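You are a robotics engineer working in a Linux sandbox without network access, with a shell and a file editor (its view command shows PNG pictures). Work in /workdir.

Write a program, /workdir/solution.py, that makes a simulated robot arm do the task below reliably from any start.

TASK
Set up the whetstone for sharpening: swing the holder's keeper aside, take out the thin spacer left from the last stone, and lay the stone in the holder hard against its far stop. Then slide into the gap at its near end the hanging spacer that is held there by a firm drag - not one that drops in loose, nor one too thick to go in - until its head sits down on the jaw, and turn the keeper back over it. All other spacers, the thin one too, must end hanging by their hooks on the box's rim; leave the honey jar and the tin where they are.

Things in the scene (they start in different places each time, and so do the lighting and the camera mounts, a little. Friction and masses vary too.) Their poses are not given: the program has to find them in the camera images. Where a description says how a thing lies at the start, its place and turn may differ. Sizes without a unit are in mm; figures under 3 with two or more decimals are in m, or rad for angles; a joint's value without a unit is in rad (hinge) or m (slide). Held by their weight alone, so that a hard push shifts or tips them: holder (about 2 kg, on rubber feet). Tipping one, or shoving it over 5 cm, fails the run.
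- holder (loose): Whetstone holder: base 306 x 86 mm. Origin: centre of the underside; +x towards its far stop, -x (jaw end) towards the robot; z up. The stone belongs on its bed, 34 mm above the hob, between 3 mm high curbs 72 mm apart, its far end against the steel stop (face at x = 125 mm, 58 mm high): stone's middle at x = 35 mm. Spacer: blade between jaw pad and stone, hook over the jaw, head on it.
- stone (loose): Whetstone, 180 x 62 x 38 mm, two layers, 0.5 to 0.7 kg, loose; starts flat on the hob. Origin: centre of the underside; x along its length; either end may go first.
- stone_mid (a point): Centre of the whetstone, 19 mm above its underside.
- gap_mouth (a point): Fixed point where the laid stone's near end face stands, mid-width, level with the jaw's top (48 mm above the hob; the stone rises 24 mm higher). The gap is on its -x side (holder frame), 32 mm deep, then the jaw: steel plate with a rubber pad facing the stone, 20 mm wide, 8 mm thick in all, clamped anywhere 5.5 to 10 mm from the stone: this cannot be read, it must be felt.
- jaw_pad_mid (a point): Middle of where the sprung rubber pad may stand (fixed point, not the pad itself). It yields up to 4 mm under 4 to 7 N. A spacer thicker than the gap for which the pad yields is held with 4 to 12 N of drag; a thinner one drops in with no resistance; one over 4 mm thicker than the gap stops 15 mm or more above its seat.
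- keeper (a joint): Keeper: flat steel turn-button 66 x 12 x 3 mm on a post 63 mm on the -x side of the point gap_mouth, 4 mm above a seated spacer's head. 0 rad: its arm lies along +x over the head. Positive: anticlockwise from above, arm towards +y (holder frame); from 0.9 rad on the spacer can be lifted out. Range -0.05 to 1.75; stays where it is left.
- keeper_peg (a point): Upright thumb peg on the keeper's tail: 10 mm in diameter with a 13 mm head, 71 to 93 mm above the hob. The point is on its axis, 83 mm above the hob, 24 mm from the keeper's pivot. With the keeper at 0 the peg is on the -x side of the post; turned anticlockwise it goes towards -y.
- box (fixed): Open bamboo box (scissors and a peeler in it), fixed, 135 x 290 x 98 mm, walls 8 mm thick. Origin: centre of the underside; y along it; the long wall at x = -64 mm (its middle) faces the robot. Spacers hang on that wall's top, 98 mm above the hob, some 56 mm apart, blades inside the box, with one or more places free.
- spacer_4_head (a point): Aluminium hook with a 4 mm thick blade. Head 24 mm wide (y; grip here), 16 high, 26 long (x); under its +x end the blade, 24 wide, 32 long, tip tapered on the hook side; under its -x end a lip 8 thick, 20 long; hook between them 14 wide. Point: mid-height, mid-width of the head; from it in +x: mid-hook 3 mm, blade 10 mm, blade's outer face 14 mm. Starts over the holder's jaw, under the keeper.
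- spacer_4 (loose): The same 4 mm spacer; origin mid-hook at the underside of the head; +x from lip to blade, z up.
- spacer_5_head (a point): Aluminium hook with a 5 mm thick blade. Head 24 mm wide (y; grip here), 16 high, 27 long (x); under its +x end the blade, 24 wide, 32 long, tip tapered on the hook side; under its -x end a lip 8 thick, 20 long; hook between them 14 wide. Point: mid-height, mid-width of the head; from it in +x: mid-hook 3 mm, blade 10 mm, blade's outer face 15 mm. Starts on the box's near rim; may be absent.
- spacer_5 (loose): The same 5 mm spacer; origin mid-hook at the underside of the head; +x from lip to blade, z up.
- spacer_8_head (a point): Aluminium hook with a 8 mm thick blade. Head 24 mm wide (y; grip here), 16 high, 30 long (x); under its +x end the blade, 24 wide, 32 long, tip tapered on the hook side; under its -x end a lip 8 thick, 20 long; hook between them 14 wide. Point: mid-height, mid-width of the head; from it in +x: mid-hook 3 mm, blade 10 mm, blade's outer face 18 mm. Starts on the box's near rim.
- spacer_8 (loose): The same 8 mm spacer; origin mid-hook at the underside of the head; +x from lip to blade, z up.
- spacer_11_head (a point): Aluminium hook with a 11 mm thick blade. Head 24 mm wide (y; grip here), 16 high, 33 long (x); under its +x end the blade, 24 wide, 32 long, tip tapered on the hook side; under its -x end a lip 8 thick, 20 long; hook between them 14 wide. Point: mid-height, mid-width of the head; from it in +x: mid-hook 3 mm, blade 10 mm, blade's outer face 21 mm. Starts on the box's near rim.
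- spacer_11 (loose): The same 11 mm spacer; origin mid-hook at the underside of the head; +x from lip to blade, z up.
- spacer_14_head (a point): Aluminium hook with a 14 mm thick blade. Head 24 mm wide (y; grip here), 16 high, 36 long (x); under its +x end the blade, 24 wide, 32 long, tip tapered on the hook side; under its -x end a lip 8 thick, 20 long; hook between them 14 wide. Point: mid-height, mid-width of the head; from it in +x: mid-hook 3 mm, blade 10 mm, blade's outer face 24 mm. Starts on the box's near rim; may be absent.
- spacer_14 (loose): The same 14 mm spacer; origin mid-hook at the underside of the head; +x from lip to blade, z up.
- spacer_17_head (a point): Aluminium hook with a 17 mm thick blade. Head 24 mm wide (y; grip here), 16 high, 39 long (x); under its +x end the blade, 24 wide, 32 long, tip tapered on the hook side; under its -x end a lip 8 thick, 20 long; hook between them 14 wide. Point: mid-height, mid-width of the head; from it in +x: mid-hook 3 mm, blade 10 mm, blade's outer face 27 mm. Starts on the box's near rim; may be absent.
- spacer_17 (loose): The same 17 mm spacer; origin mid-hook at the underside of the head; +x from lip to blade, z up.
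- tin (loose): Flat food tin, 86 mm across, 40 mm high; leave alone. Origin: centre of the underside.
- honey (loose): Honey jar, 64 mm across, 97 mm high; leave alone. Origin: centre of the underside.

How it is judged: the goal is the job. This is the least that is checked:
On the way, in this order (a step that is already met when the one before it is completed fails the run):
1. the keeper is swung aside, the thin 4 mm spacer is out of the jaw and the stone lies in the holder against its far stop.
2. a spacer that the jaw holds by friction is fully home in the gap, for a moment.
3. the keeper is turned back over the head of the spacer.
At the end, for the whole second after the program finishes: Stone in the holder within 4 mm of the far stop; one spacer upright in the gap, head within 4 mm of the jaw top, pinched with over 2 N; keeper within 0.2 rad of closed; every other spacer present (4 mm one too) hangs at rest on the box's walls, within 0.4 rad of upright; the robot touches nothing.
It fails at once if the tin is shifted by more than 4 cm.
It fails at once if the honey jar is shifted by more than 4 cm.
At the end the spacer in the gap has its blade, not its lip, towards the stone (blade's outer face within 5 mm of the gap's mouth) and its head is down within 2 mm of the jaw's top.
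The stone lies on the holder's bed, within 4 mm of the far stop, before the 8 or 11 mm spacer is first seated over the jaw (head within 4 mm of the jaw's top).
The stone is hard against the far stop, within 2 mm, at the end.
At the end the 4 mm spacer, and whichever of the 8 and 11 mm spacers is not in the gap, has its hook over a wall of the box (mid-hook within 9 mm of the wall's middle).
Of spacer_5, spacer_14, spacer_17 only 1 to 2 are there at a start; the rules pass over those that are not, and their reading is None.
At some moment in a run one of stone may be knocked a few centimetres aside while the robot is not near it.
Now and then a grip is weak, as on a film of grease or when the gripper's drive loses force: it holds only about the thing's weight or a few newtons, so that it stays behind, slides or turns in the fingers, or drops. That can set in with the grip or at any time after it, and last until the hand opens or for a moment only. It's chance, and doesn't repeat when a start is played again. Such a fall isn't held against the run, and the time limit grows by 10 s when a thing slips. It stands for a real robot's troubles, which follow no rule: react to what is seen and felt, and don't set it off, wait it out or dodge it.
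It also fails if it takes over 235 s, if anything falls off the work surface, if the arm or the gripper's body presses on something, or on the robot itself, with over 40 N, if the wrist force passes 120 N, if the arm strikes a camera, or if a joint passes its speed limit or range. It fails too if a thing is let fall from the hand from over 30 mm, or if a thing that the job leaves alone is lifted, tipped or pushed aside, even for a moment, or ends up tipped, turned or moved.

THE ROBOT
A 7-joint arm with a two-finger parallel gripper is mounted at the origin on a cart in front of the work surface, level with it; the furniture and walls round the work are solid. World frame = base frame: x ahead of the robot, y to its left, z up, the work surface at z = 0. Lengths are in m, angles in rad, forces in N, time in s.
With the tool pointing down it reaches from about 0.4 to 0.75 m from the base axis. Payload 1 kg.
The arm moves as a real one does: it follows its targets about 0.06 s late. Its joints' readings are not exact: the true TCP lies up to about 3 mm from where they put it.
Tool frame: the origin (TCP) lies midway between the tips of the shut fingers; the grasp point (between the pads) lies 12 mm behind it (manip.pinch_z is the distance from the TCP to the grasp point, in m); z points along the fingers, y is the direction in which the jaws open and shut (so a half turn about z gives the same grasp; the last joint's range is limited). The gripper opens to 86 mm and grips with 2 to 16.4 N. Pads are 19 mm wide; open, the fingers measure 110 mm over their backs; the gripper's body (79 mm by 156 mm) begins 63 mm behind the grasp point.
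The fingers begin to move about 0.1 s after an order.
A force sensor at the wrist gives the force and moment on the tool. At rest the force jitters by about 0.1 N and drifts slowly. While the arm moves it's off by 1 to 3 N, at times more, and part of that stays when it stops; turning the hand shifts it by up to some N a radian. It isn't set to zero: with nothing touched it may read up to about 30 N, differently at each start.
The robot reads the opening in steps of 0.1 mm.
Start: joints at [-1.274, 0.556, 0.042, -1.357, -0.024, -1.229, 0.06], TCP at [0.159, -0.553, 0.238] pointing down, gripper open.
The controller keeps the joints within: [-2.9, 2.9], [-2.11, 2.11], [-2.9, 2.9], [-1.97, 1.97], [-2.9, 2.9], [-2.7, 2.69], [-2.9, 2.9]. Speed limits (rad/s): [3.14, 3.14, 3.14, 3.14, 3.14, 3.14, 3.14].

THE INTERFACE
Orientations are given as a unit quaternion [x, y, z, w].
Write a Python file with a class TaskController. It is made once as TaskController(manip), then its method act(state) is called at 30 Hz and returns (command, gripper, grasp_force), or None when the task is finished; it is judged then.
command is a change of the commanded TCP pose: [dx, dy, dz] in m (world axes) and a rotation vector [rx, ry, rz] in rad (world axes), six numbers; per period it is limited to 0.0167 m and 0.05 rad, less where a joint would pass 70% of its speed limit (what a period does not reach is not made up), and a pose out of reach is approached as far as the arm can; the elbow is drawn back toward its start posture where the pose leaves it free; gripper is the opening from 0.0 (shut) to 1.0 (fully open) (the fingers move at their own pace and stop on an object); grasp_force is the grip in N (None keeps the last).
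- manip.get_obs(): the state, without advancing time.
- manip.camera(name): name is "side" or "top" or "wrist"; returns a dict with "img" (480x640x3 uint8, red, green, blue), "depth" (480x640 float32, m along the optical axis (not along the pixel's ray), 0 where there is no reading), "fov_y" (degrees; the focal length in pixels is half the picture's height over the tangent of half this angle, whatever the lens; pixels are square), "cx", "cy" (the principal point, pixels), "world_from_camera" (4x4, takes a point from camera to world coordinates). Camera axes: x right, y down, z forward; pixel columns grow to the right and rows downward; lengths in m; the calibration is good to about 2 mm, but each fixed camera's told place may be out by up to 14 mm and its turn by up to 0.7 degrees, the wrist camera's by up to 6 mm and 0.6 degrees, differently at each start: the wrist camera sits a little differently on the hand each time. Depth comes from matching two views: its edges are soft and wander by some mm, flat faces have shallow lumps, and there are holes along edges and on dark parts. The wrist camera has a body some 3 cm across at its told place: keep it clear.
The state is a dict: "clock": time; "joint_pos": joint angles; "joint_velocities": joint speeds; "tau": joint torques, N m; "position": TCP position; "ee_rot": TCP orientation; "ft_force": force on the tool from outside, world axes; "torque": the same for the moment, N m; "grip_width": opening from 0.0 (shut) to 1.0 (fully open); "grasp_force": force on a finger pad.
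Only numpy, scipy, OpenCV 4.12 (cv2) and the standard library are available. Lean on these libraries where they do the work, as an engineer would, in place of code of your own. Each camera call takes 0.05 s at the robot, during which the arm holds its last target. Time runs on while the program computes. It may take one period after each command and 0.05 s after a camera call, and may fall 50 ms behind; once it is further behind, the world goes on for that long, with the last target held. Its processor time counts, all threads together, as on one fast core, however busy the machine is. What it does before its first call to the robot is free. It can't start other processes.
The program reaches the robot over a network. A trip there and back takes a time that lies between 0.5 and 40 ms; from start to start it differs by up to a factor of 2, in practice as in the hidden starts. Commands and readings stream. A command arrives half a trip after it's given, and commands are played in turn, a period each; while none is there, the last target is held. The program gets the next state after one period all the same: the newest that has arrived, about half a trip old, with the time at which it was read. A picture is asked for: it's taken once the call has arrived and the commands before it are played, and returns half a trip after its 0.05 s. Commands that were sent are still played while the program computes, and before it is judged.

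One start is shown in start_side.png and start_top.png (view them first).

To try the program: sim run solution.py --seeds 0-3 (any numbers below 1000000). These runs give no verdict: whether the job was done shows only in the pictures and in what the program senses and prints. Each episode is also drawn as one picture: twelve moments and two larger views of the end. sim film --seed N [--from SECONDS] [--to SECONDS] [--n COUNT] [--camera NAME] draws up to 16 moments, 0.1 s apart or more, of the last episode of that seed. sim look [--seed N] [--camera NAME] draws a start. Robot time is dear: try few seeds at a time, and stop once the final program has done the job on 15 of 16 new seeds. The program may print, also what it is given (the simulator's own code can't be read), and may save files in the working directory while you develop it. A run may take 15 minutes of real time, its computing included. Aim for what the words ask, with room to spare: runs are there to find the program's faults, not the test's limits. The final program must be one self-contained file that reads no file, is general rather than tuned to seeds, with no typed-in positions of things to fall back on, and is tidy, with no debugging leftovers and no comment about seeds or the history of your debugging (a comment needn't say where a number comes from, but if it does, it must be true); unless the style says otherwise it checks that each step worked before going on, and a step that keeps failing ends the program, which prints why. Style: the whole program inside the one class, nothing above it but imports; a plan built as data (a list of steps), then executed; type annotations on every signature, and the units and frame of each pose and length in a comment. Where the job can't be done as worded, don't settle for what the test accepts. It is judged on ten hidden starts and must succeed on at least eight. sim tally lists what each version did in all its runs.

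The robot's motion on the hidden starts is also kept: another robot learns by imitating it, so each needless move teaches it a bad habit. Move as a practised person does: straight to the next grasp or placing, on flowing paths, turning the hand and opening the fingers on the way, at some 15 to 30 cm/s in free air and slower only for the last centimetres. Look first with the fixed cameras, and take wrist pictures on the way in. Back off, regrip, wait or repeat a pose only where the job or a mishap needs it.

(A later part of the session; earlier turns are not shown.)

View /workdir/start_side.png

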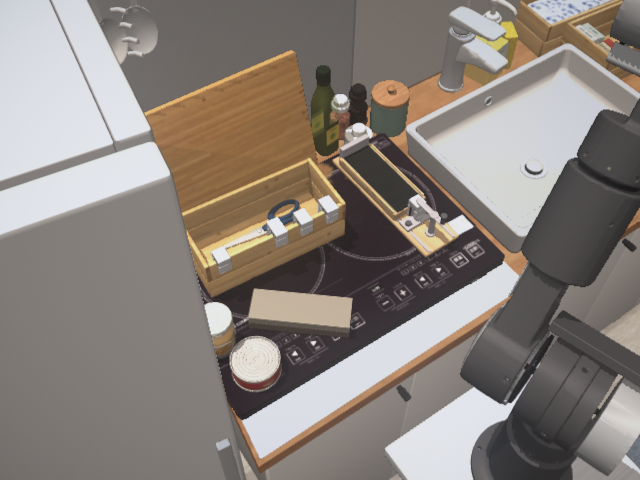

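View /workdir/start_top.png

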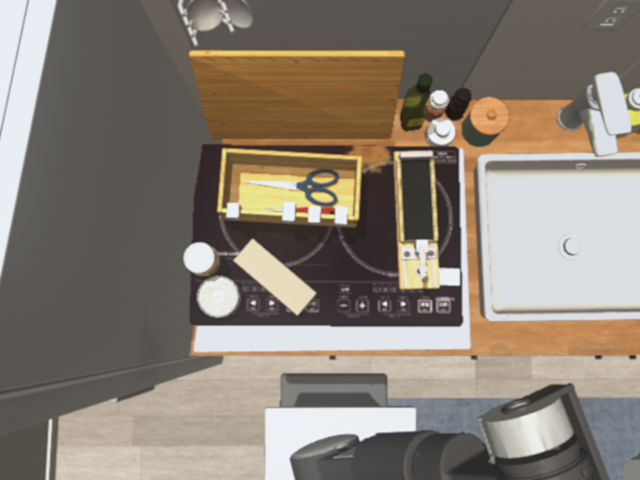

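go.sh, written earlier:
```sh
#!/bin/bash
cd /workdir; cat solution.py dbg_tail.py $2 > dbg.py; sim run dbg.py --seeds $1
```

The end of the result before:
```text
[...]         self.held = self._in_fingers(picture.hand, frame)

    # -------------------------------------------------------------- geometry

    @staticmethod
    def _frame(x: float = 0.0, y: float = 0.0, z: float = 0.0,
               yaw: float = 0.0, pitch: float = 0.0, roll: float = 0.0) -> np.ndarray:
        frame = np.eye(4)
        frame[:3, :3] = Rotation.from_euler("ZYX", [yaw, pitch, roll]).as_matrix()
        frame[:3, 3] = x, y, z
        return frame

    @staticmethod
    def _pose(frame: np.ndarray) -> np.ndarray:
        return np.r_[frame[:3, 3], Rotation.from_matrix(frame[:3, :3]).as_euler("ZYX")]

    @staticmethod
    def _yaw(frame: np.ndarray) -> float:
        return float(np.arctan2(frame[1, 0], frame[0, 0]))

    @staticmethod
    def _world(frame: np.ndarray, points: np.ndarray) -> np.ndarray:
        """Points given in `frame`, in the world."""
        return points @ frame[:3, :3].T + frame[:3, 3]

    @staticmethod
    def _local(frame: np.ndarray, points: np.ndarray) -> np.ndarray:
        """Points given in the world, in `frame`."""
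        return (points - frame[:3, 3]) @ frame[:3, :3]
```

```bash
cd /workdir && cat dbg_tail.py go.sh ik.py el.py lg.py ed.py off.py; ls; ls d old; sim tally | tail -30
```

View /workdir/start_top.png

```text

import pickle, os, inspect, time
Base=TaskController
class Cam:
    def __init__(s,m,o): s.m=m;s.o=o;s.pinch_z=m.pinch_z
    def camera(s,n):
        c=s.m.camera(n);s.o.pics.append((n,s.o.state['clock'],s.o.where(),c));return c
    def get_obs(s): return s.m.get_obs()
class TaskController(Base):
    def __init__(s,m):
        s.pics=[];s.log=[];s.notes=[]
        Base.__init__(s,Cam(m,s))
    def where(s):
        g=s.program;n=[]
        while g is not None and hasattr(g,'gi_code'):
            n.append(g.gi_code.co_name);g=g.gi_yieldfrom
        return '/'.join(x.strip('_') for x in n[1:] if x!='_tick')
    def note(s,*a): s.notes.append((s.state['clock'],' '.join(str(np.round(x,4)) if isinstance(x,(np.ndarray,float)) else str(x) for x in a)))
    def act(s,st):
        try: r=Base.act(s,st)
        except Exception:
            import traceback;traceback.print_exc();r=None
        s.log.append((st,np.array(s.targets[-1][1:]),s.trim.copy(),s.where(),s.floor,s.opening))
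        if not hasattr(s,'fn'): s.fn='/workdir/d/r_%d_%d'%(int(abs(st['ft_force'][0])*1e4),os.getpid());print(s.fn)
        if r is None or (len(s.pics)!=getattr(s,'np',0) and len(s.log)%150==0): s.np=len(s.pics);pickle.dump(s.pics[:30],open(s.fn+'.pics','wb'))
        if r is None or len(s.log)%30==0: pickle.dump((s.log,s.notes),open(s.fn+'.log','wb'))
        return r
def wrap(name,fn):
    def f(s,*a,**k):
        try: return getattr(Base,name)(s,*a,**k)
        finally: s.note(name,*fn(s,*a))
    setattr(TaskController,name,f)
rel=lambda s,a,b:s._pose(np.linalg.inv(a)@b)
wrap('_see_holder',lambda s,*a:(s._pose(s.holder),s.floor))
wrap('_see_stone',lambda s,*a:(s._pose(s.stone),'fridge',s._pose(s.fridge)))
wrap('_see_keeper',lambda s,*a:(s.keeper,))
wrap('_see_box',lambda s,*a:(s._pose(s.box),s.floor))
wrap('_see_held_stone',lambda s,*a:(s._pose(s.held),))
wrap('_see_held_spacer',lambda s,*a:(s._pose(s.held),))
wrap('_see_spacer',lambda s,p,k:(k.place,rel(s,s.box if k.place=='rim' else s.holder,k.frame),np.array(k.readings[-4:])*1000))
def _stop(s,p):
    e=s._edge(p,s.holder,s.STOP_BACK,0.003,'colour')
    return ('stop',e,'short',None if e is None else 0.035+e-rel(s,s.holder,s.stone)[0])
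wrap('_check_stone',lambda s,p,*a:(s._pose(s.stone),rel(s,s.holder,s.stone),*_stop(s,p)))

def _pg(s):
    e,g=Base._plan_stone_grip(s);s.note('plan',rel(s,s.stone,e),rel(s,s.stone,g),s._hand_clearance(e,s._obstacles()));return e,g
TaskController._plan_stone_grip=_pg
#!/bin/bash
cd /workdir; cat solution.py dbg_tail.py $2 > dbg.py; sim run dbg.py --seeds $1
from el import *
q0=np.array([-1.274,0.556,0.042,-1.357,-0.024,-1.229,0.06]);SG=np.array((1,1,1,-1,1,-1,1))
def rz(a): c,s=np.cos(a),np.sin(a);return np.array([[c,-s,0],[s,c,0],[0,0,1]])
def ry(a): c,s=np.cos(a),np.sin(a);return np.array([[c,0,s],[0,1,0],[-s,0,c]])
OFF=[(0,0,.2822),(0,.0943,0),(0,0,.4531),(0,-.0725,0),(0,0,.3519),(0,-.0459,0),(0,0,.3092)]
def FJ(q):
    r=np.eye(3);p=np.zeros(3);ax=[];ps=[];Rs=[]
    for i in range(7):
        p=p+r@OFF[i];ax.append(r[:,2 if i%2==0 else 1]*SG[i]);ps.append(p);r=r@(rz if i%2==0 else ry)(SG[i]*q[i]);Rs.append(r)
    ax=np.array(ax);J=np.vstack([np.cross(ax,p-np.array(ps)).T,ax.T])
    return p,r@np.diag([-1,1,-1.]),J,min(dist(ps[3]+(C*.045+[0,.155,0])@Rs[2].T).min(),9)
def step(q,p,Rt,k,W):
    for it in range(2):
        a,b,J,_=FJ(q);e=np.r_[p-a,R.from_matrix(Rt@b.T).as_rotvec()];pull=k*W*(q0-q)*(it==0)
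        Jp=J.T@np.linalg.inv(J@J.T+1e-5*np.eye(6));dq=Jp@e+pull-Jp@(J@pull)
        if q[3]+dq[3]<-1.96:
            d=-1.96-q[3];f=[0,1,2,4,5,6];dq[3]=d;Jf=J[:,f];dq[f]=Jf.T@np.linalg.solve(Jf@Jf.T+1e-4*np.eye(6),e-J[:,3]*d)
        q=q+dq
    return q
if __name__=='__main__':
  from solution import TaskController as TC
  for i in(2659,2701):
    log,_=pickle.load(open(glob.glob(f'd/r_*{i}.log')[0],'rb'));log=log[:520]
    Q=np.array([l[0]['joint_pos'] for l in log]);H=[tool(l[0])@TC.FLIP for l in log]
    for W in([1]*7,[1,0,1,0,0,0,0],[0,0,1,0,0,0,0],[0,0,1,0,1,0,0],[1,1,1,1,1,1,0],[0,1,1,1,1,1,0]):
      o=[]
      for k in(.005,.01,.02,.04,.08):
        q=Q[0];E=[]
        for h,qq in zip(H,Q): q=step(q,h[:3,3],h[:3,:3],k,np.array(W));E.append(q[2]-qq[2])
        o.append(np.sqrt(np.mean(np.square(E))))
      print(i,W,np.array(o))
from u import *
def fk(q):
    sg=(1,1,1,-1,1,-1,1);r=np.eye(3);Rs=[]
    for i,a in enumerate('zyzyzyz'): r=r@R.from_euler(a,sg[i]*q[i]).as_matrix();Rs.append(r)
    s=np.array([0,0,.2822])+Rs[0]@[0,.0943,0];e=s+Rs[1]@[0,0,.4531]+Rs[2]@[0,-.0725,0];w=e+Rs[3]@[0,0,.3519]+Rs[4]@[0,-.0459,0]
    return Rs,e,w
def dist(p):
    a=.3305-.1325*(p[...,0]-.55)-p[...,1];b=.2-p[...,0]
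    return np.where(b>0,np.hypot(np.maximum(a,0),b),a*.991)
C=np.array([[np.cos(a),0,np.sin(a)] for a in np.arange(0,6.28,.4)])
if __name__=='__main__':
  for f in sorted(glob.glob('d/r_*.log')):
    log,_=pickle.load(open(f,'rb'));o=[]
    for l in log[::3]:
        Rs,e,w=fk(l[0]['joint_pos']);o.append([dist(e+(C*.045+[0,.155,0])@Rs[2].T).min(),dist(w+(C*.035+[0,.1,0])@Rs[4].T).min(),*np.abs(l[0]['joint_pos'][[2,4,6]]),abs(l[0]['joint_velocities']).max()])
    o=np.array(o);print(f,o.min(0)[:2],o.max(0)[2:].round(2),log[3*o[:,0].argmin()][3])
from u import *
import sys
f=glob.glob('d/r_*'+sys.argv[1]+'.log')[0]
log,notes=pickle.load(open(f,'rb'))
if len(sys.argv)==2:
    ev=list(notes);last=None
    for st,tg,tr,w,fl,op in log:
        if w!=last: ev.append((st['clock']+1e-4,'   '+w));last=w
    for t,n in sorted(ev,key=lambda e:e[0]): print(f'{t:.2f}',n)
elif sys.argv[2]=='n':
    for t,n in notes: print(f'{t:.2f}',n)
else:
    a,b=map(float,sys.argv[2:4]);k=int(sys.argv[4]) if len(sys.argv)>4 else 1
    for st,tg,tr,w,fl,op in [l for l in log if a<=l[0]['clock']<=b][::k]:
        print(f"{st['clock']:.2f}",(tg[:3]*1000).round(1),((st['position']-[0,0,fl]-tg[:3])*1000).round(1),st['ft_force'].round(1),f"w{st['grip_width']*86:.1f} g{st['grasp_force']:.1f}",w.split('/',1)[-1])
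s=open('/workdir/solution.py').read()
def rep(a,b):
    global s
    assert s.count(a)>=1,a
    s=s.replace(a,b)
def between(a,b,new):
    global s
    i=s.index(a);j=s.index(b,i);s=s[:i]+new+s[j:]
def save(): open('/workdir/solution.py','w').write(s)
from u import *
from solution import TaskController as TC
class M:
    def camera(s,n): return s.c
def load(i):
    pics=pickle.load(open(glob.glob(f'd/r_*{i}.pics')[0],'rb'));log,notes=pickle.load(open(glob.glob(f'd/r_*{i}.log')[0],'rb'))
    t=TC(M());t.state=log[0][0];t._calibrate_wrist(pics[0][3])
    def snap(k): t.manip.c=pics[k][3];return t._snap()
    t.pics=pics
    return t,snap
def spy(t):
    o=t._edge
    def f(p,fr,e,r,c):
        v=o(p,fr,e,r,c)
        if v is not None: print('C' if c else 'D',r,np.round(np.array(e[:2])*1000),round(v*1000,1),end=' | ')
        return v
    t._edge=f
coarse.py
d
dbg.py
dbg_tail.py
dr.py
ed.py
el.py
go.sh
ik.py
lg.py
o.png
o2.png
off.py
old
pics
pl.py
probe0.py
probe1.py
probe2.py
probe3.py
pv.py
solution.py
start_side.png
start_top.png
t1.py
t2.py
t3.py
u.py
v0.py
v1.py
v2.py
v3.py
v4.py
v5.py
v6.py
v7.py
v8.py
d:
p0_0_941.pkl
p0_10_1064.pkl
p0_11_1067.pkl
p0_12_1090.pkl
p0_13_1093.pkl
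p0_14_1096.pkl
p0_15_1109.pkl
p0_1_939.pkl
p0_2_942.pkl
p0_3_940.pkl
p0_4_1028.pkl
p0_5_1026.pkl
p0_6_1025.pkl
p0_7_1030.pkl
p0_8_1058.pkl
p0_9_1061.pkl
p1_1189.pkl
p1_1190.pkl
p2_1331.pkl
p3_1404.pkl
r_16607_2660.log
r_16607_2660.pics
r_20926_2656.log
r_20926_2656.pics
r_26173_2716.log
r_26173_2716.pics
r_26444_2659.log
r_26444_2659.pics
r_39960_2735.log
r_39960_2735.pics
r_46953_2658.log
r_46953_2658.pics
r_66814_2719.log
r_66814_2719.pics
r_77813_2701.log
r_77813_2701.pics

old:
r_12674_2306.log
r_12674_2306.pics
r_16607_2285.log
r_16607_2285.pics
r_20926_2247.log
r_20926_2247.pics
r_26173_2346.log
r_26173_2346.pics
r_26444_2282.log
r_26444_2282.pics
r_30875_2244.log
r_30875_2244.pics
r_33415_2338.log
r_33415_2338.pics
r_35074_2309.log
r_35074_2309.pics
r_38907_2298.log
r_38907_2298.pics
r_46953_2245.log
r_46953_2245.pics
r_72054_2242.log
r_72054_2242.pics
r_77813_2330.log
r_77813_2330.pics
version 1, probe0.py: 16 runs, on seeds 0-15; peak wrist force 0 N, highest fall 0 mm, largest shift of a thing to be left alone 0 mm
version 2, probe1.py: 2 runs, on seeds 0-1; peak wrist force 6 N, highest fall 0 mm, largest shift of a thing to be left alone 0 mm
version 3, probe2.py: 1 runs, on seeds 2; peak wrist force 1 N, highest fall 0 mm, largest shift of a thing to be left alone 0 mm
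version 4, probe3.py: 1 runs, on seeds 2; peak wrist force 1 N, highest fall 0 mm, largest shift of a thing to be left alone 0 mm
version 5, dbg.py: 1 runs, on seeds 0; peak wrist force 9 N, highest fall 0 mm, largest shift of a thing to be left alone 0 mm
version 6, dbg.py: 1 runs, on seeds 0; peak wrist force 16 N, highest fall 0 mm, largest shift of a thing to be left alone 0 mm
version 7, dbg.py: 6 runs, on seeds 1-6; peak wrist force 14 N, highest fall 1 mm, largest shift of a thing to be left alone 0 mm
version 8, dbg.py: 6 runs, on seeds 3-8; peak wrist force 22 N, highest fall 0 mm, largest shift of a thing to be left alone 0 mm
version 9, dbg.py: 12 runs, on seeds 4,9-19; peak wrist force 16 N, highest fall 0 mm, largest shift of a thing to be left alone 0 mm
version 10, dbg.py: 8 runs, on seeds 10-13,17,19-21; peak wrist force 17 N, highest fall 0 mm, largest shift of a thing to be left alone 0 mm
The program as it stands hasn't run.
```

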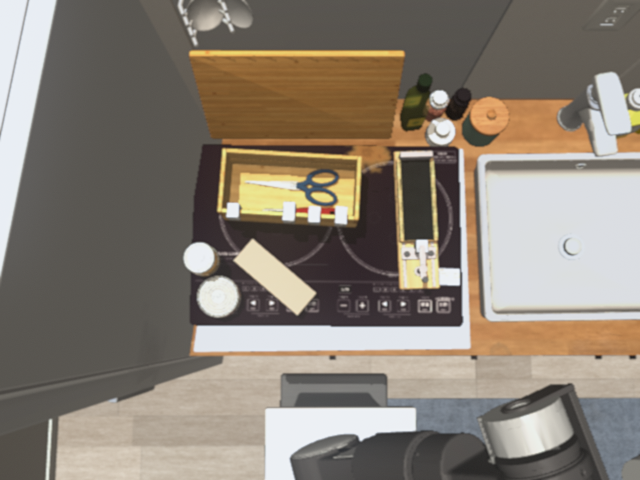

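```bash
cd /workdir && python3 el.py; for p in 2660 2656 2716 2659 2735 2658 2719 2701; do echo == $p; python3 lg.py $p n | grep -E "see_stone|plan|see_box" | head -8; done; cat u.py
```

```text
d/r_16607_2660.log [0.0671 0.0164] [0.43 0.44 1.42 1.24] lay_stone/take_stone/close
d/r_20926_2656.log [0.0974 0.1197] [0.34 0.25 1.5  1.29] lay_stone/take_stone/feel
d/r_26173_2716.log [0.0527 0.1105] [0.57 0.51 1.2  1.47] lay_stone/take_stone/close
d/r_26444_2659.log [0.0357 0.0835] [0.43 0.42 1.16 1.4 ] lay_stone/take_stone/go
d/r_39960_2735.log [0.0822 0.0165] [0.24 0.22 0.89 1.23] fit_spacer/take/lift/go
d/r_46953_2658.log [0.0772 0.0124] [0.38 0.38 0.95 1.28] fit_spacer/hang/go
d/r_66814_2719.log [0.0752 0.0169] [0.47 0.41 1.44 1.29] fit_spacer/take/lift/go
d/r_77813_2701.log [0.0582 0.0276] [0.57 0.5  1.52 1.37] lay_stone/carry_stone/approach
== 2660
12.62 _see_box [ 0.6128  0.1436  0.     -0.0911  0.      0.    ] -0.0018
15.70 _see_stone [ 4.2420e-01  5.7500e-02  4.0000e-04 -1.4751e+00  5.0000e-04  1.5000e-03] fridge [-0.0096  0.4147  0.     -0.144   0.      0.    ]
15.70 plan [ 0.     0.     0.013 -0.     0.     0.   ] [ 0.     0.     0.013 -0.     0.     0.   ] 0.021
24.41 _see_box [ 0.6137  0.1438  0.     -0.0918  0.      0.    ] -0.0021
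32.96 _see_box [ 0.6137  0.1436  0.     -0.0916  0.      0.    ] -0.0021
35.58 _see_box [ 0.6125  0.1438  0.     -0.0928  0.      0.    ] -0.0019
== 2656
8.91 _see_box [0.6366 0.0505 0.     0.0679 0.     0.    ] 0.001
12.24 _see_stone [ 4.8960e-01  3.9400e-02  0.0000e+00 -1.4899e+00  2.0000e-04 -4.4000e-03] fridge [-0.011   0.4121  0.     -0.1405  0.      0.    ]
12.24 plan [ 0.    -0.004  0.013 -0.     0.     0.   ] [ 0.    -0.004  0.013 -0.     0.     0.   ] 0.0053
16.68 _see_stone [ 4.8350e-01  3.8500e-02  1.0000e-04 -1.4917e+00 -2.0000e-04  7.0000e-04] fridge [-0.011   0.4121  0.     -0.1405  0.      0.    ]
16.68 plan [ 0.     0.     0.013  0.     0.    -0.   ] [ 0.     0.     0.013  0.     0.    -0.   ] 0.008
25.23 _see_box [0.6366 0.0494 0.     0.0683 0.     0.    ] 0.0013
25.66 _see_box [0.6366 0.0493 0.     0.068  0.     0.    ] 0.0011
== 2716
9.53 _see_box [0.6442 0.106  0.     0.0147 0.     0.    ] -0.0004
12.47 _see_stone [ 4.4560e-01  9.4500e-02  2.0000e-04 -1.0357e+00  2.0000e-04 -3.8000e-03] fridge [-0.0151  0.4008  0.     -0.1221  0.      0.    ]
12.47 plan [-0.     0.     0.013 -0.     0.     0.   ] [-0.     0.     0.013 -0.     0.     0.   ] 0.0411
21.26 _see_box [0.6442 0.106  0.     0.0138 0.     0.    ] -0.0006
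26.38 _see_box [0.6443 0.1056 0.     0.0127 0.     0.    ] -0.0006
29.76 _see_stone [ 0.5306 -0.1966  0.0346 -0.1252  0.0013  0.0008] fridge [-0.0151  0.4008  0.     -0.1221  0.      0.    ]
29.76 plan [ 0.     0.     0.013  0.     0.    -0.   ] [ 0.     0.     0.013  0.     0.    -0.   ] 0.0846
35.24 _see_box [0.6441 0.1056 0.     0.0137 0.     0.    ] -0.0006
== 2659
9.44 _see_box [ 0.5963  0.0875  0.     -0.078   0.      0.    ] -0.0002
12.55 _see_stone [4.5150e-01 3.4000e-02 2.0000e-04 1.3248e+00 5.0000e-04 1.7000e-03] fridge [-0.0014  0.4068  0.     -0.1367  0.      0.    ]
12.55 plan [ 0.      0.007   0.0184 -0.1281  0.4326 -0.2982] [ 0.     0.024  0.013  0.     0.    -0.   ] 0.0048
== 2735
9.18 _see_box [ 0.6234  0.1334  0.     -0.0712  0.      0.    ] -0.0002
11.71 _see_stone [ 4.486e-01 -2.140e-02  1.000e-04 -6.607e-01 -5.000e-04 -2.000e-04] fridge [-0.0072  0.3982  0.     -0.1274  0.      0.    ]
11.71 plan [ 0.     0.     0.013 -0.     0.    -0.   ] [ 0.     0.     0.013 -0.     0.    -0.   ] 0.0193
20.23 _see_box [ 0.6247  0.1331  0.     -0.0705  0.      0.    ] -0.0003
20.66 _see_box [ 0.6247  0.1327  0.     -0.0729  0.      0.    ] -0.0002
29.57 _see_box [ 0.6245  0.132   0.     -0.0708  0.      0.    ] -0.0002
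32.00 _see_box [ 0.6252  0.1328  0.     -0.0729  0.      0.    ] -0.0003
37.94 _see_box [ 0.6248  0.1326  0.     -0.0732  0.      0.    ] -0.0003
== 2658
9.49 _see_box [ 0.6255  0.1126  0.     -0.0665  0.      0.    ] -0.0011
12.16 _see_stone [ 4.257e-01  2.950e-02  3.000e-04 -9.154e-01 -3.000e-04 -9.000e-04] fridge [ 0.0063  0.4003  0.     -0.1251  0.      0.    ]
12.16 plan [-0.     0.     0.013 -0.     0.    -0.   ] [-0.     0.     0.013 -0.     0.    -0.   ] 0.0407
20.80 _see_box [ 0.6261  0.1117  0.     -0.064   0.      0.    ] -0.0014
29.60 _see_box [ 0.6263  0.1116  0.     -0.0652  0.      0.    ] -0.0014
31.77 _see_box [ 0.626   0.1122  0.     -0.0657  0.      0.    ] -0.0013
37.03 _see_box [ 0.6258  0.1115  0.     -0.0655  0.      0.    ] -0.0013
40.50 _see_stone [ 0.5629 -0.164   0.0345 -0.1249  0.0011 -0.0024] fridge [ 0.0063  0.4003  0.     -0.1251  0.      0.    ]
== 2719
9.67 _see_box [0.6182 0.106  0.     0.0976 0.     0.    ] -0.0017
12.88 _see_stone [ 4.4770e-01  4.4500e-02  3.0000e-04  1.5103e+00  1.0000e-03 -4.0000e-04] fridge [-0.0096  0.4074  0.     -0.1356  0.      0.    ]
12.88 plan [-0.     0.     0.013  0.     0.     0.   ] [-0.     0.     0.013  0.     0.     0.   ] 0.0164
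20.57 _see_stone [ 5.579e-01 -1.536e-01  3.480e-02  2.100e-03  1.800e-03  4.000e-04] fridge [-0.0096  0.4074  0.     -0.1356  0.      0.    ]
20.57 plan [0.    0.    0.013 0.    0.    0.   ] [0.    0.    0.013 0.    0.    0.   ] 0.0323
26.23 _see_box [0.618  0.1061 0.     0.0958 0.     0.    ] -0.0021
34.72 _see_box [0.618  0.1059 0.     0.0974 0.     0.    ] -0.0021
37.30 _see_box [0.6183 0.1055 0.     0.0966 0.     0.    ] -0.0019
== 2701
9.76 _see_box [0.6426 0.0834 0.     0.0272 0.     0.    ] 0.0
13.00 _see_stone [ 4.1310e-01  1.0390e-01  1.0000e-04  1.5108e+00 -1.0000e-04 -2.3000e-03] fridge [ 0.0047  0.4108  0.     -0.145   0.      0.    ]
13.00 plan [ 0.     0.     0.013 -0.     0.    -0.   ] [ 0.     0.     0.013 -0.     0.    -0.   ] 0.0705
21.83 _see_box [0.6415 0.0842 0.     0.03   0.     0.    ] 0.0002
22.28 _see_box [0.6416 0.0844 0.     0.0311 0.     0.    ] 0.0001
26.42 _see_box [0.6416 0.0844 0.     0.0282 0.     0.    ] 0.0001
29.30 _see_stone [ 5.789e-01 -1.917e-01  3.420e-02 -4.250e-02  1.300e-03 -4.000e-04] fridge [ 0.0047  0.4108  0.     -0.145   0.      0.    ]
29.30 plan [ 0.     0.     0.013  0.     0.    -0.   ] [ 0.     0.     0.013  0.     0.    -0.   ] 0.0519
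import numpy as np, cv2, pickle, glob
from scipy.spatial.transform import Rotation as R
np.set_printoptions(precision=4,suppress=True,linewidth=170)
def cloud(c):
    f=240/np.tan(np.radians(c['fov_y'])/2)
    v,u=np.mgrid[:480,:640]
    z=c['depth']
    P=np.stack([(u-c['cx'])/f*z,(v-c['cy'])/f*z,z],-1)
    T=c['world_from_camera']
    W=P@T[:3,:3].T+T[:3,3]
    W[z<=0]=np.nan
    return W
def col(z,a,b):
    im=cv2.applyColorMap(np.clip((np.nan_to_num(z)-a)/(b-a)*255,0,255).astype(np.uint8),cv2.COLORMAP_TURBO)
    im[np.isnan(z)]=0
    return im
import itertools
from scipy.optimize import least_squares
def tool(st):
    T=np.eye(4);T[:3,:3]=R.from_quat(st['ee_rot']).as_matrix();T[:3,3]=st['position'];return T
def calib(c,st):
    T=np.linalg.inv(tool(st))@c['world_from_camera']
    ang=np.arange(24)*np.pi/12;N=np.c_[np.cos(ang),np.sin(ang)]
    im=c['img'].astype(np.float32);near=cv2.dilate(((c['depth']>0)&(c['depth']<.2)).astype(np.uint8),np.ones((7,7)))
    m=((im[...,2]<.62*im[...,0])&(near>0)).astype(np.uint8);m=cv2.morphologyEx(m,cv2.MORPH_OPEN,np.ones((5,5)))
    n,l,s,ce=cv2.connectedComponentsWithStats(m);ids=1+np.argsort(-s[1:,4])[:2];ids=ids[np.argsort(ce[ids,0])]
    S=[(np.argwhere(l==i)[:,::-1]@N.T).max(0)+.5 for i in ids]
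    dim=np.array([8.67,43,45.95,-27.4,-2.2])/1000
    def res(x):
        f=240/np.tan(np.radians(c['fov_y'])/2);o=[]
        for sgn,s in zip((-1,1),S):
            B=np.array(list(itertools.product((-dim[0],dim[0]),(sgn*dim[1],sgn*dim[2]),(dim[3],dim[4]))))
            p=(B-T[:3,3]-x[:3])@(R.from_rotvec([0,0,x[3]]).as_matrix()@T[:3,:3])
            o.append(((p[:,:2]/p[:,2:]*f+[c['cx'],c['cy']])@N.T).max(0)-s)
        return np.ravel(o)
    x=least_squares(res,np.zeros(4),loss='soft_l1',x_scale=.001).x
    T2=T.copy();T2[:3,3]+=x[:3];T2[:3,:3]=R.from_rotvec([0,0,x[3]]).as_matrix()@T[:3,:3]
    return np.linalg.inv(T)@T2,np.linalg.inv(T)[:3,3]
def fix(c,K,tip):
    T=c['world_from_camera']@K;tip=(c['world_from_camera']@np.r_[tip,1])[:3]
    P=cloud(dict(c,world_from_camera=T))[::4,::4].reshape(-1,3);P=P[abs(P[:,2])<.012]
    A=np.c_[P[:,:2]-tip[:2],np.ones(len(P))];h,e=np.histogram(P[:,2],12);k=np.array([0,0,e[h.argmax()]+.001])
    for tol in(.004,.002,.0015,.001):
        m=abs(A@k-P[:,2])<tol;k=np.linalg.lstsq(A[m],P[m,2],rcond=None)[0]
    r=R.from_rotvec([-k[1],k[0],0]).as_matrix();T[:3,:3]=r@T[:3,:3];T[:3,3]=r@(T[:3,3]-tip)+tip;T[2,3]-=k[2]
    return dict(c,world_from_camera=T),k,m.sum(),np.std((A@k-P[:,2])[m])
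def proj(c,P):
    T=c['world_from_camera'];p=(P-T[:3,3])@T[:3,:3];f=240/np.tan(np.radians(c['fov_y'])/2)
    return (p[...,:2]/p[...,2:]*f+[c['cx'],c['cy']]).astype(np.float32)
def ortho(c,pose,z,xr,yr,s=.00025):
    y,x=np.meshgrid(np.arange(*yr,s),np.arange(*xr,s),indexing='ij');co,si=np.cos(pose[2]),np.sin(pose[2])
    uv=proj(c,np.stack([pose[0]+co*x-si*y,pose[1]+si*x+co*y,0*x+z],-1))
    return cv2.remap(c['img'],uv,None,cv2.INTER_LINEAR)[...,::-1].copy()
```

```bash
cd /workdir && python3 lg.py 2659 | tail -22; python3 - <<'E'
from el import *
log,_=pickle.load(open(glob.glob('d/r_*2659.log')[0],'rb'))
for l in log[360::6]:
    Rs,e,w=fk(l[0]['joint_pos']);print(round(l[0]['clock'],2),l[1].round(3),np.round(l[0]['joint_pos'],2),e.round(3),w.round(3),round(dist(e+(C*.045+[0,.155,0])@Rs[2].T).min(),3),l[3])
E
ls pics | head -50
```

```bash
cd /workdir && sim film --seed 12 --from 12 --to 18 --n 6 --camera side
```

```text
6.20    clear_jaw/take/go
6.74    clear_jaw/take/feel
7.34    clear_jaw/take/close
7.68    clear_jaw/take/lift/go
8.18    clear_jaw/hang/arc_to/go
8.98    clear_jaw/hang/arc_to/approach/go
9.28    clear_jaw/hang/arc_to/approach
9.44 _see_box [ 0.5963  0.0875  0.     -0.078   0.      0.    ] -0.0002
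9.44 _see_spacer rim [-0.0649 -0.1117  0.0979 -0.      0.      0.    ] [14.3232]
9.44 _see_spacer rim [-0.0647 -0.0571  0.0978 -0.      0.      0.    ] [11.0317]
9.44 _see_spacer rim [-0.0648  0.1125  0.0978 -0.      0.      0.    ] [8.0627]
9.44 _see_held_spacer [ 0.0025  0.     -0.0017  0.     -0.0013  0.    ]
9.44    clear_jaw/hang/go
9.78    clear_jaw/hang/feel
10.85    clear_jaw/hang/release
11.05    clear_jaw/hang/go
11.25    lay_stone/take_stone/arc_to/go
12.05    lay_stone/take_stone/arc_to/approach/go
12.38    lay_stone/take_stone/arc_to/approach
12.55 _see_stone [4.5150e-01 3.4000e-02 2.0000e-04 1.3248e+00 5.0000e-04 1.7000e-03] fridge [-0.0014  0.4068  0.     -0.1367  0.      0.    ]
12.55 plan [ 0.      0.007   0.0184 -0.1281  0.4326 -0.2982] [ 0.     0.024  0.013  0.     0.    -0.   ] 0.0048
12.55    lay_stone/take_stone/go
12.45 [ 0.437  0.023  0.164  1.222  0.    -0.   ] [ 0.07  0.39  0.06 -1.89 -0.03 -0.87 -0.96] [0.173 0.034 0.7  ] [0.446 0.028 0.473] 0.184 lay_stone/take_stone/arc_to/approach
12.72 [ 0.433  0.021  0.164  1.278  0.009 -0.006] [ 0.05  0.36  0.07 -1.92 -0.03 -0.86 -1.14] [0.164 0.03  0.704] [0.435 0.021 0.475] 0.189 lay_stone/take_stone/go
12.93 [ 0.434  0.023  0.158  1.268  0.065 -0.044] [ 0.11  0.37  0.02 -1.93 -0.05 -0.83 -1.11] [0.16  0.04  0.705] [0.429 0.03  0.474] 0.18 lay_stone/take_stone/go
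13.12 [ 0.436  0.025  0.151  1.255  0.13  -0.089] [ 0.23  0.39 -0.06 -1.94 -0.12 -0.79 -1.  ] [0.16  0.061 0.702] [0.424 0.057 0.465] 0.161 lay_stone/take_stone/go
13.32 [ 0.438  0.027  0.144  1.243  0.195 -0.133] [ 0.35  0.43 -0.14 -1.94 -0.19 -0.76 -0.9 ] [0.162 0.084 0.698] [0.419 0.082 0.454] 0.139 lay_stone/take_stone/go
13.53 [ 0.44   0.03   0.137  1.23   0.26  -0.178] [ 0.47  0.48 -0.22 -1.95 -0.25 -0.73 -0.8 ] [0.164 0.109 0.691] [0.415 0.107 0.441] 0.117 lay_stone/take_stone/go
13.72 [ 0.442  0.032  0.13   1.218  0.325 -0.222] [ 0.57  0.53 -0.28 -1.95 -0.31 -0.71 -0.7 ] [0.167 0.135 0.683] [0.412 0.132 0.426] 0.096 lay_stone/take_stone/go
13.93 [ 0.444  0.034  0.123  1.206  0.39  -0.267] [ 0.65  0.59 -0.33 -1.95 -0.37 -0.7  -0.6 ] [0.169 0.161 0.672] [0.409 0.155 0.41 ] 0.077 lay_stone/take_stone/go
14.12 [ 0.445  0.036  0.11   1.198  0.431 -0.295] [ 0.72  0.65 -0.37 -1.95 -0.41 -0.7  -0.52] [0.173 0.187 0.659] [0.405 0.177 0.39 ] 0.062 lay_stone/take_stone/go
14.32 [ 0.445  0.036  0.087  1.197  0.433 -0.296] [ 0.75  0.71 -0.4  -1.95 -0.42 -0.65 -0.49] [0.184 0.207 0.643] [0.406 0.183 0.368] 0.044 lay_stone/take_stone/go
film_18_0.png
film_18_1.png
film_19_2.png
film_20_2.png
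film_21_0.png
film_22_0.png
film_28_1.png
film_28_2.png
film_28_3.png
film_28_4.png
film_28_5.png
film_28_6.png
film_34_3.png
film_34_4.png
film_34_5.png
film_34_6.png
film_34_7.png
film_34_8.png
film_46_10.png
film_46_11.png
film_46_12.png
film_46_13.png
film_46_14.png
film_46_15.png
film_46_16.png
film_46_17.png
film_46_18.png
film_46_19.png
film_46_4.png
film_46_9.png
film_54_10.png
film_54_11.png
film_54_12.png
film_54_13.png
film_54_17.png
film_54_19.png
film_54_20.png
film_54_21.png
look_1.png
look_2.png
look_3.png
look_4.png
```

```text
picture: /workdir/pics/part_0_12.png
```

View /workdir/pics/part_0_12.png

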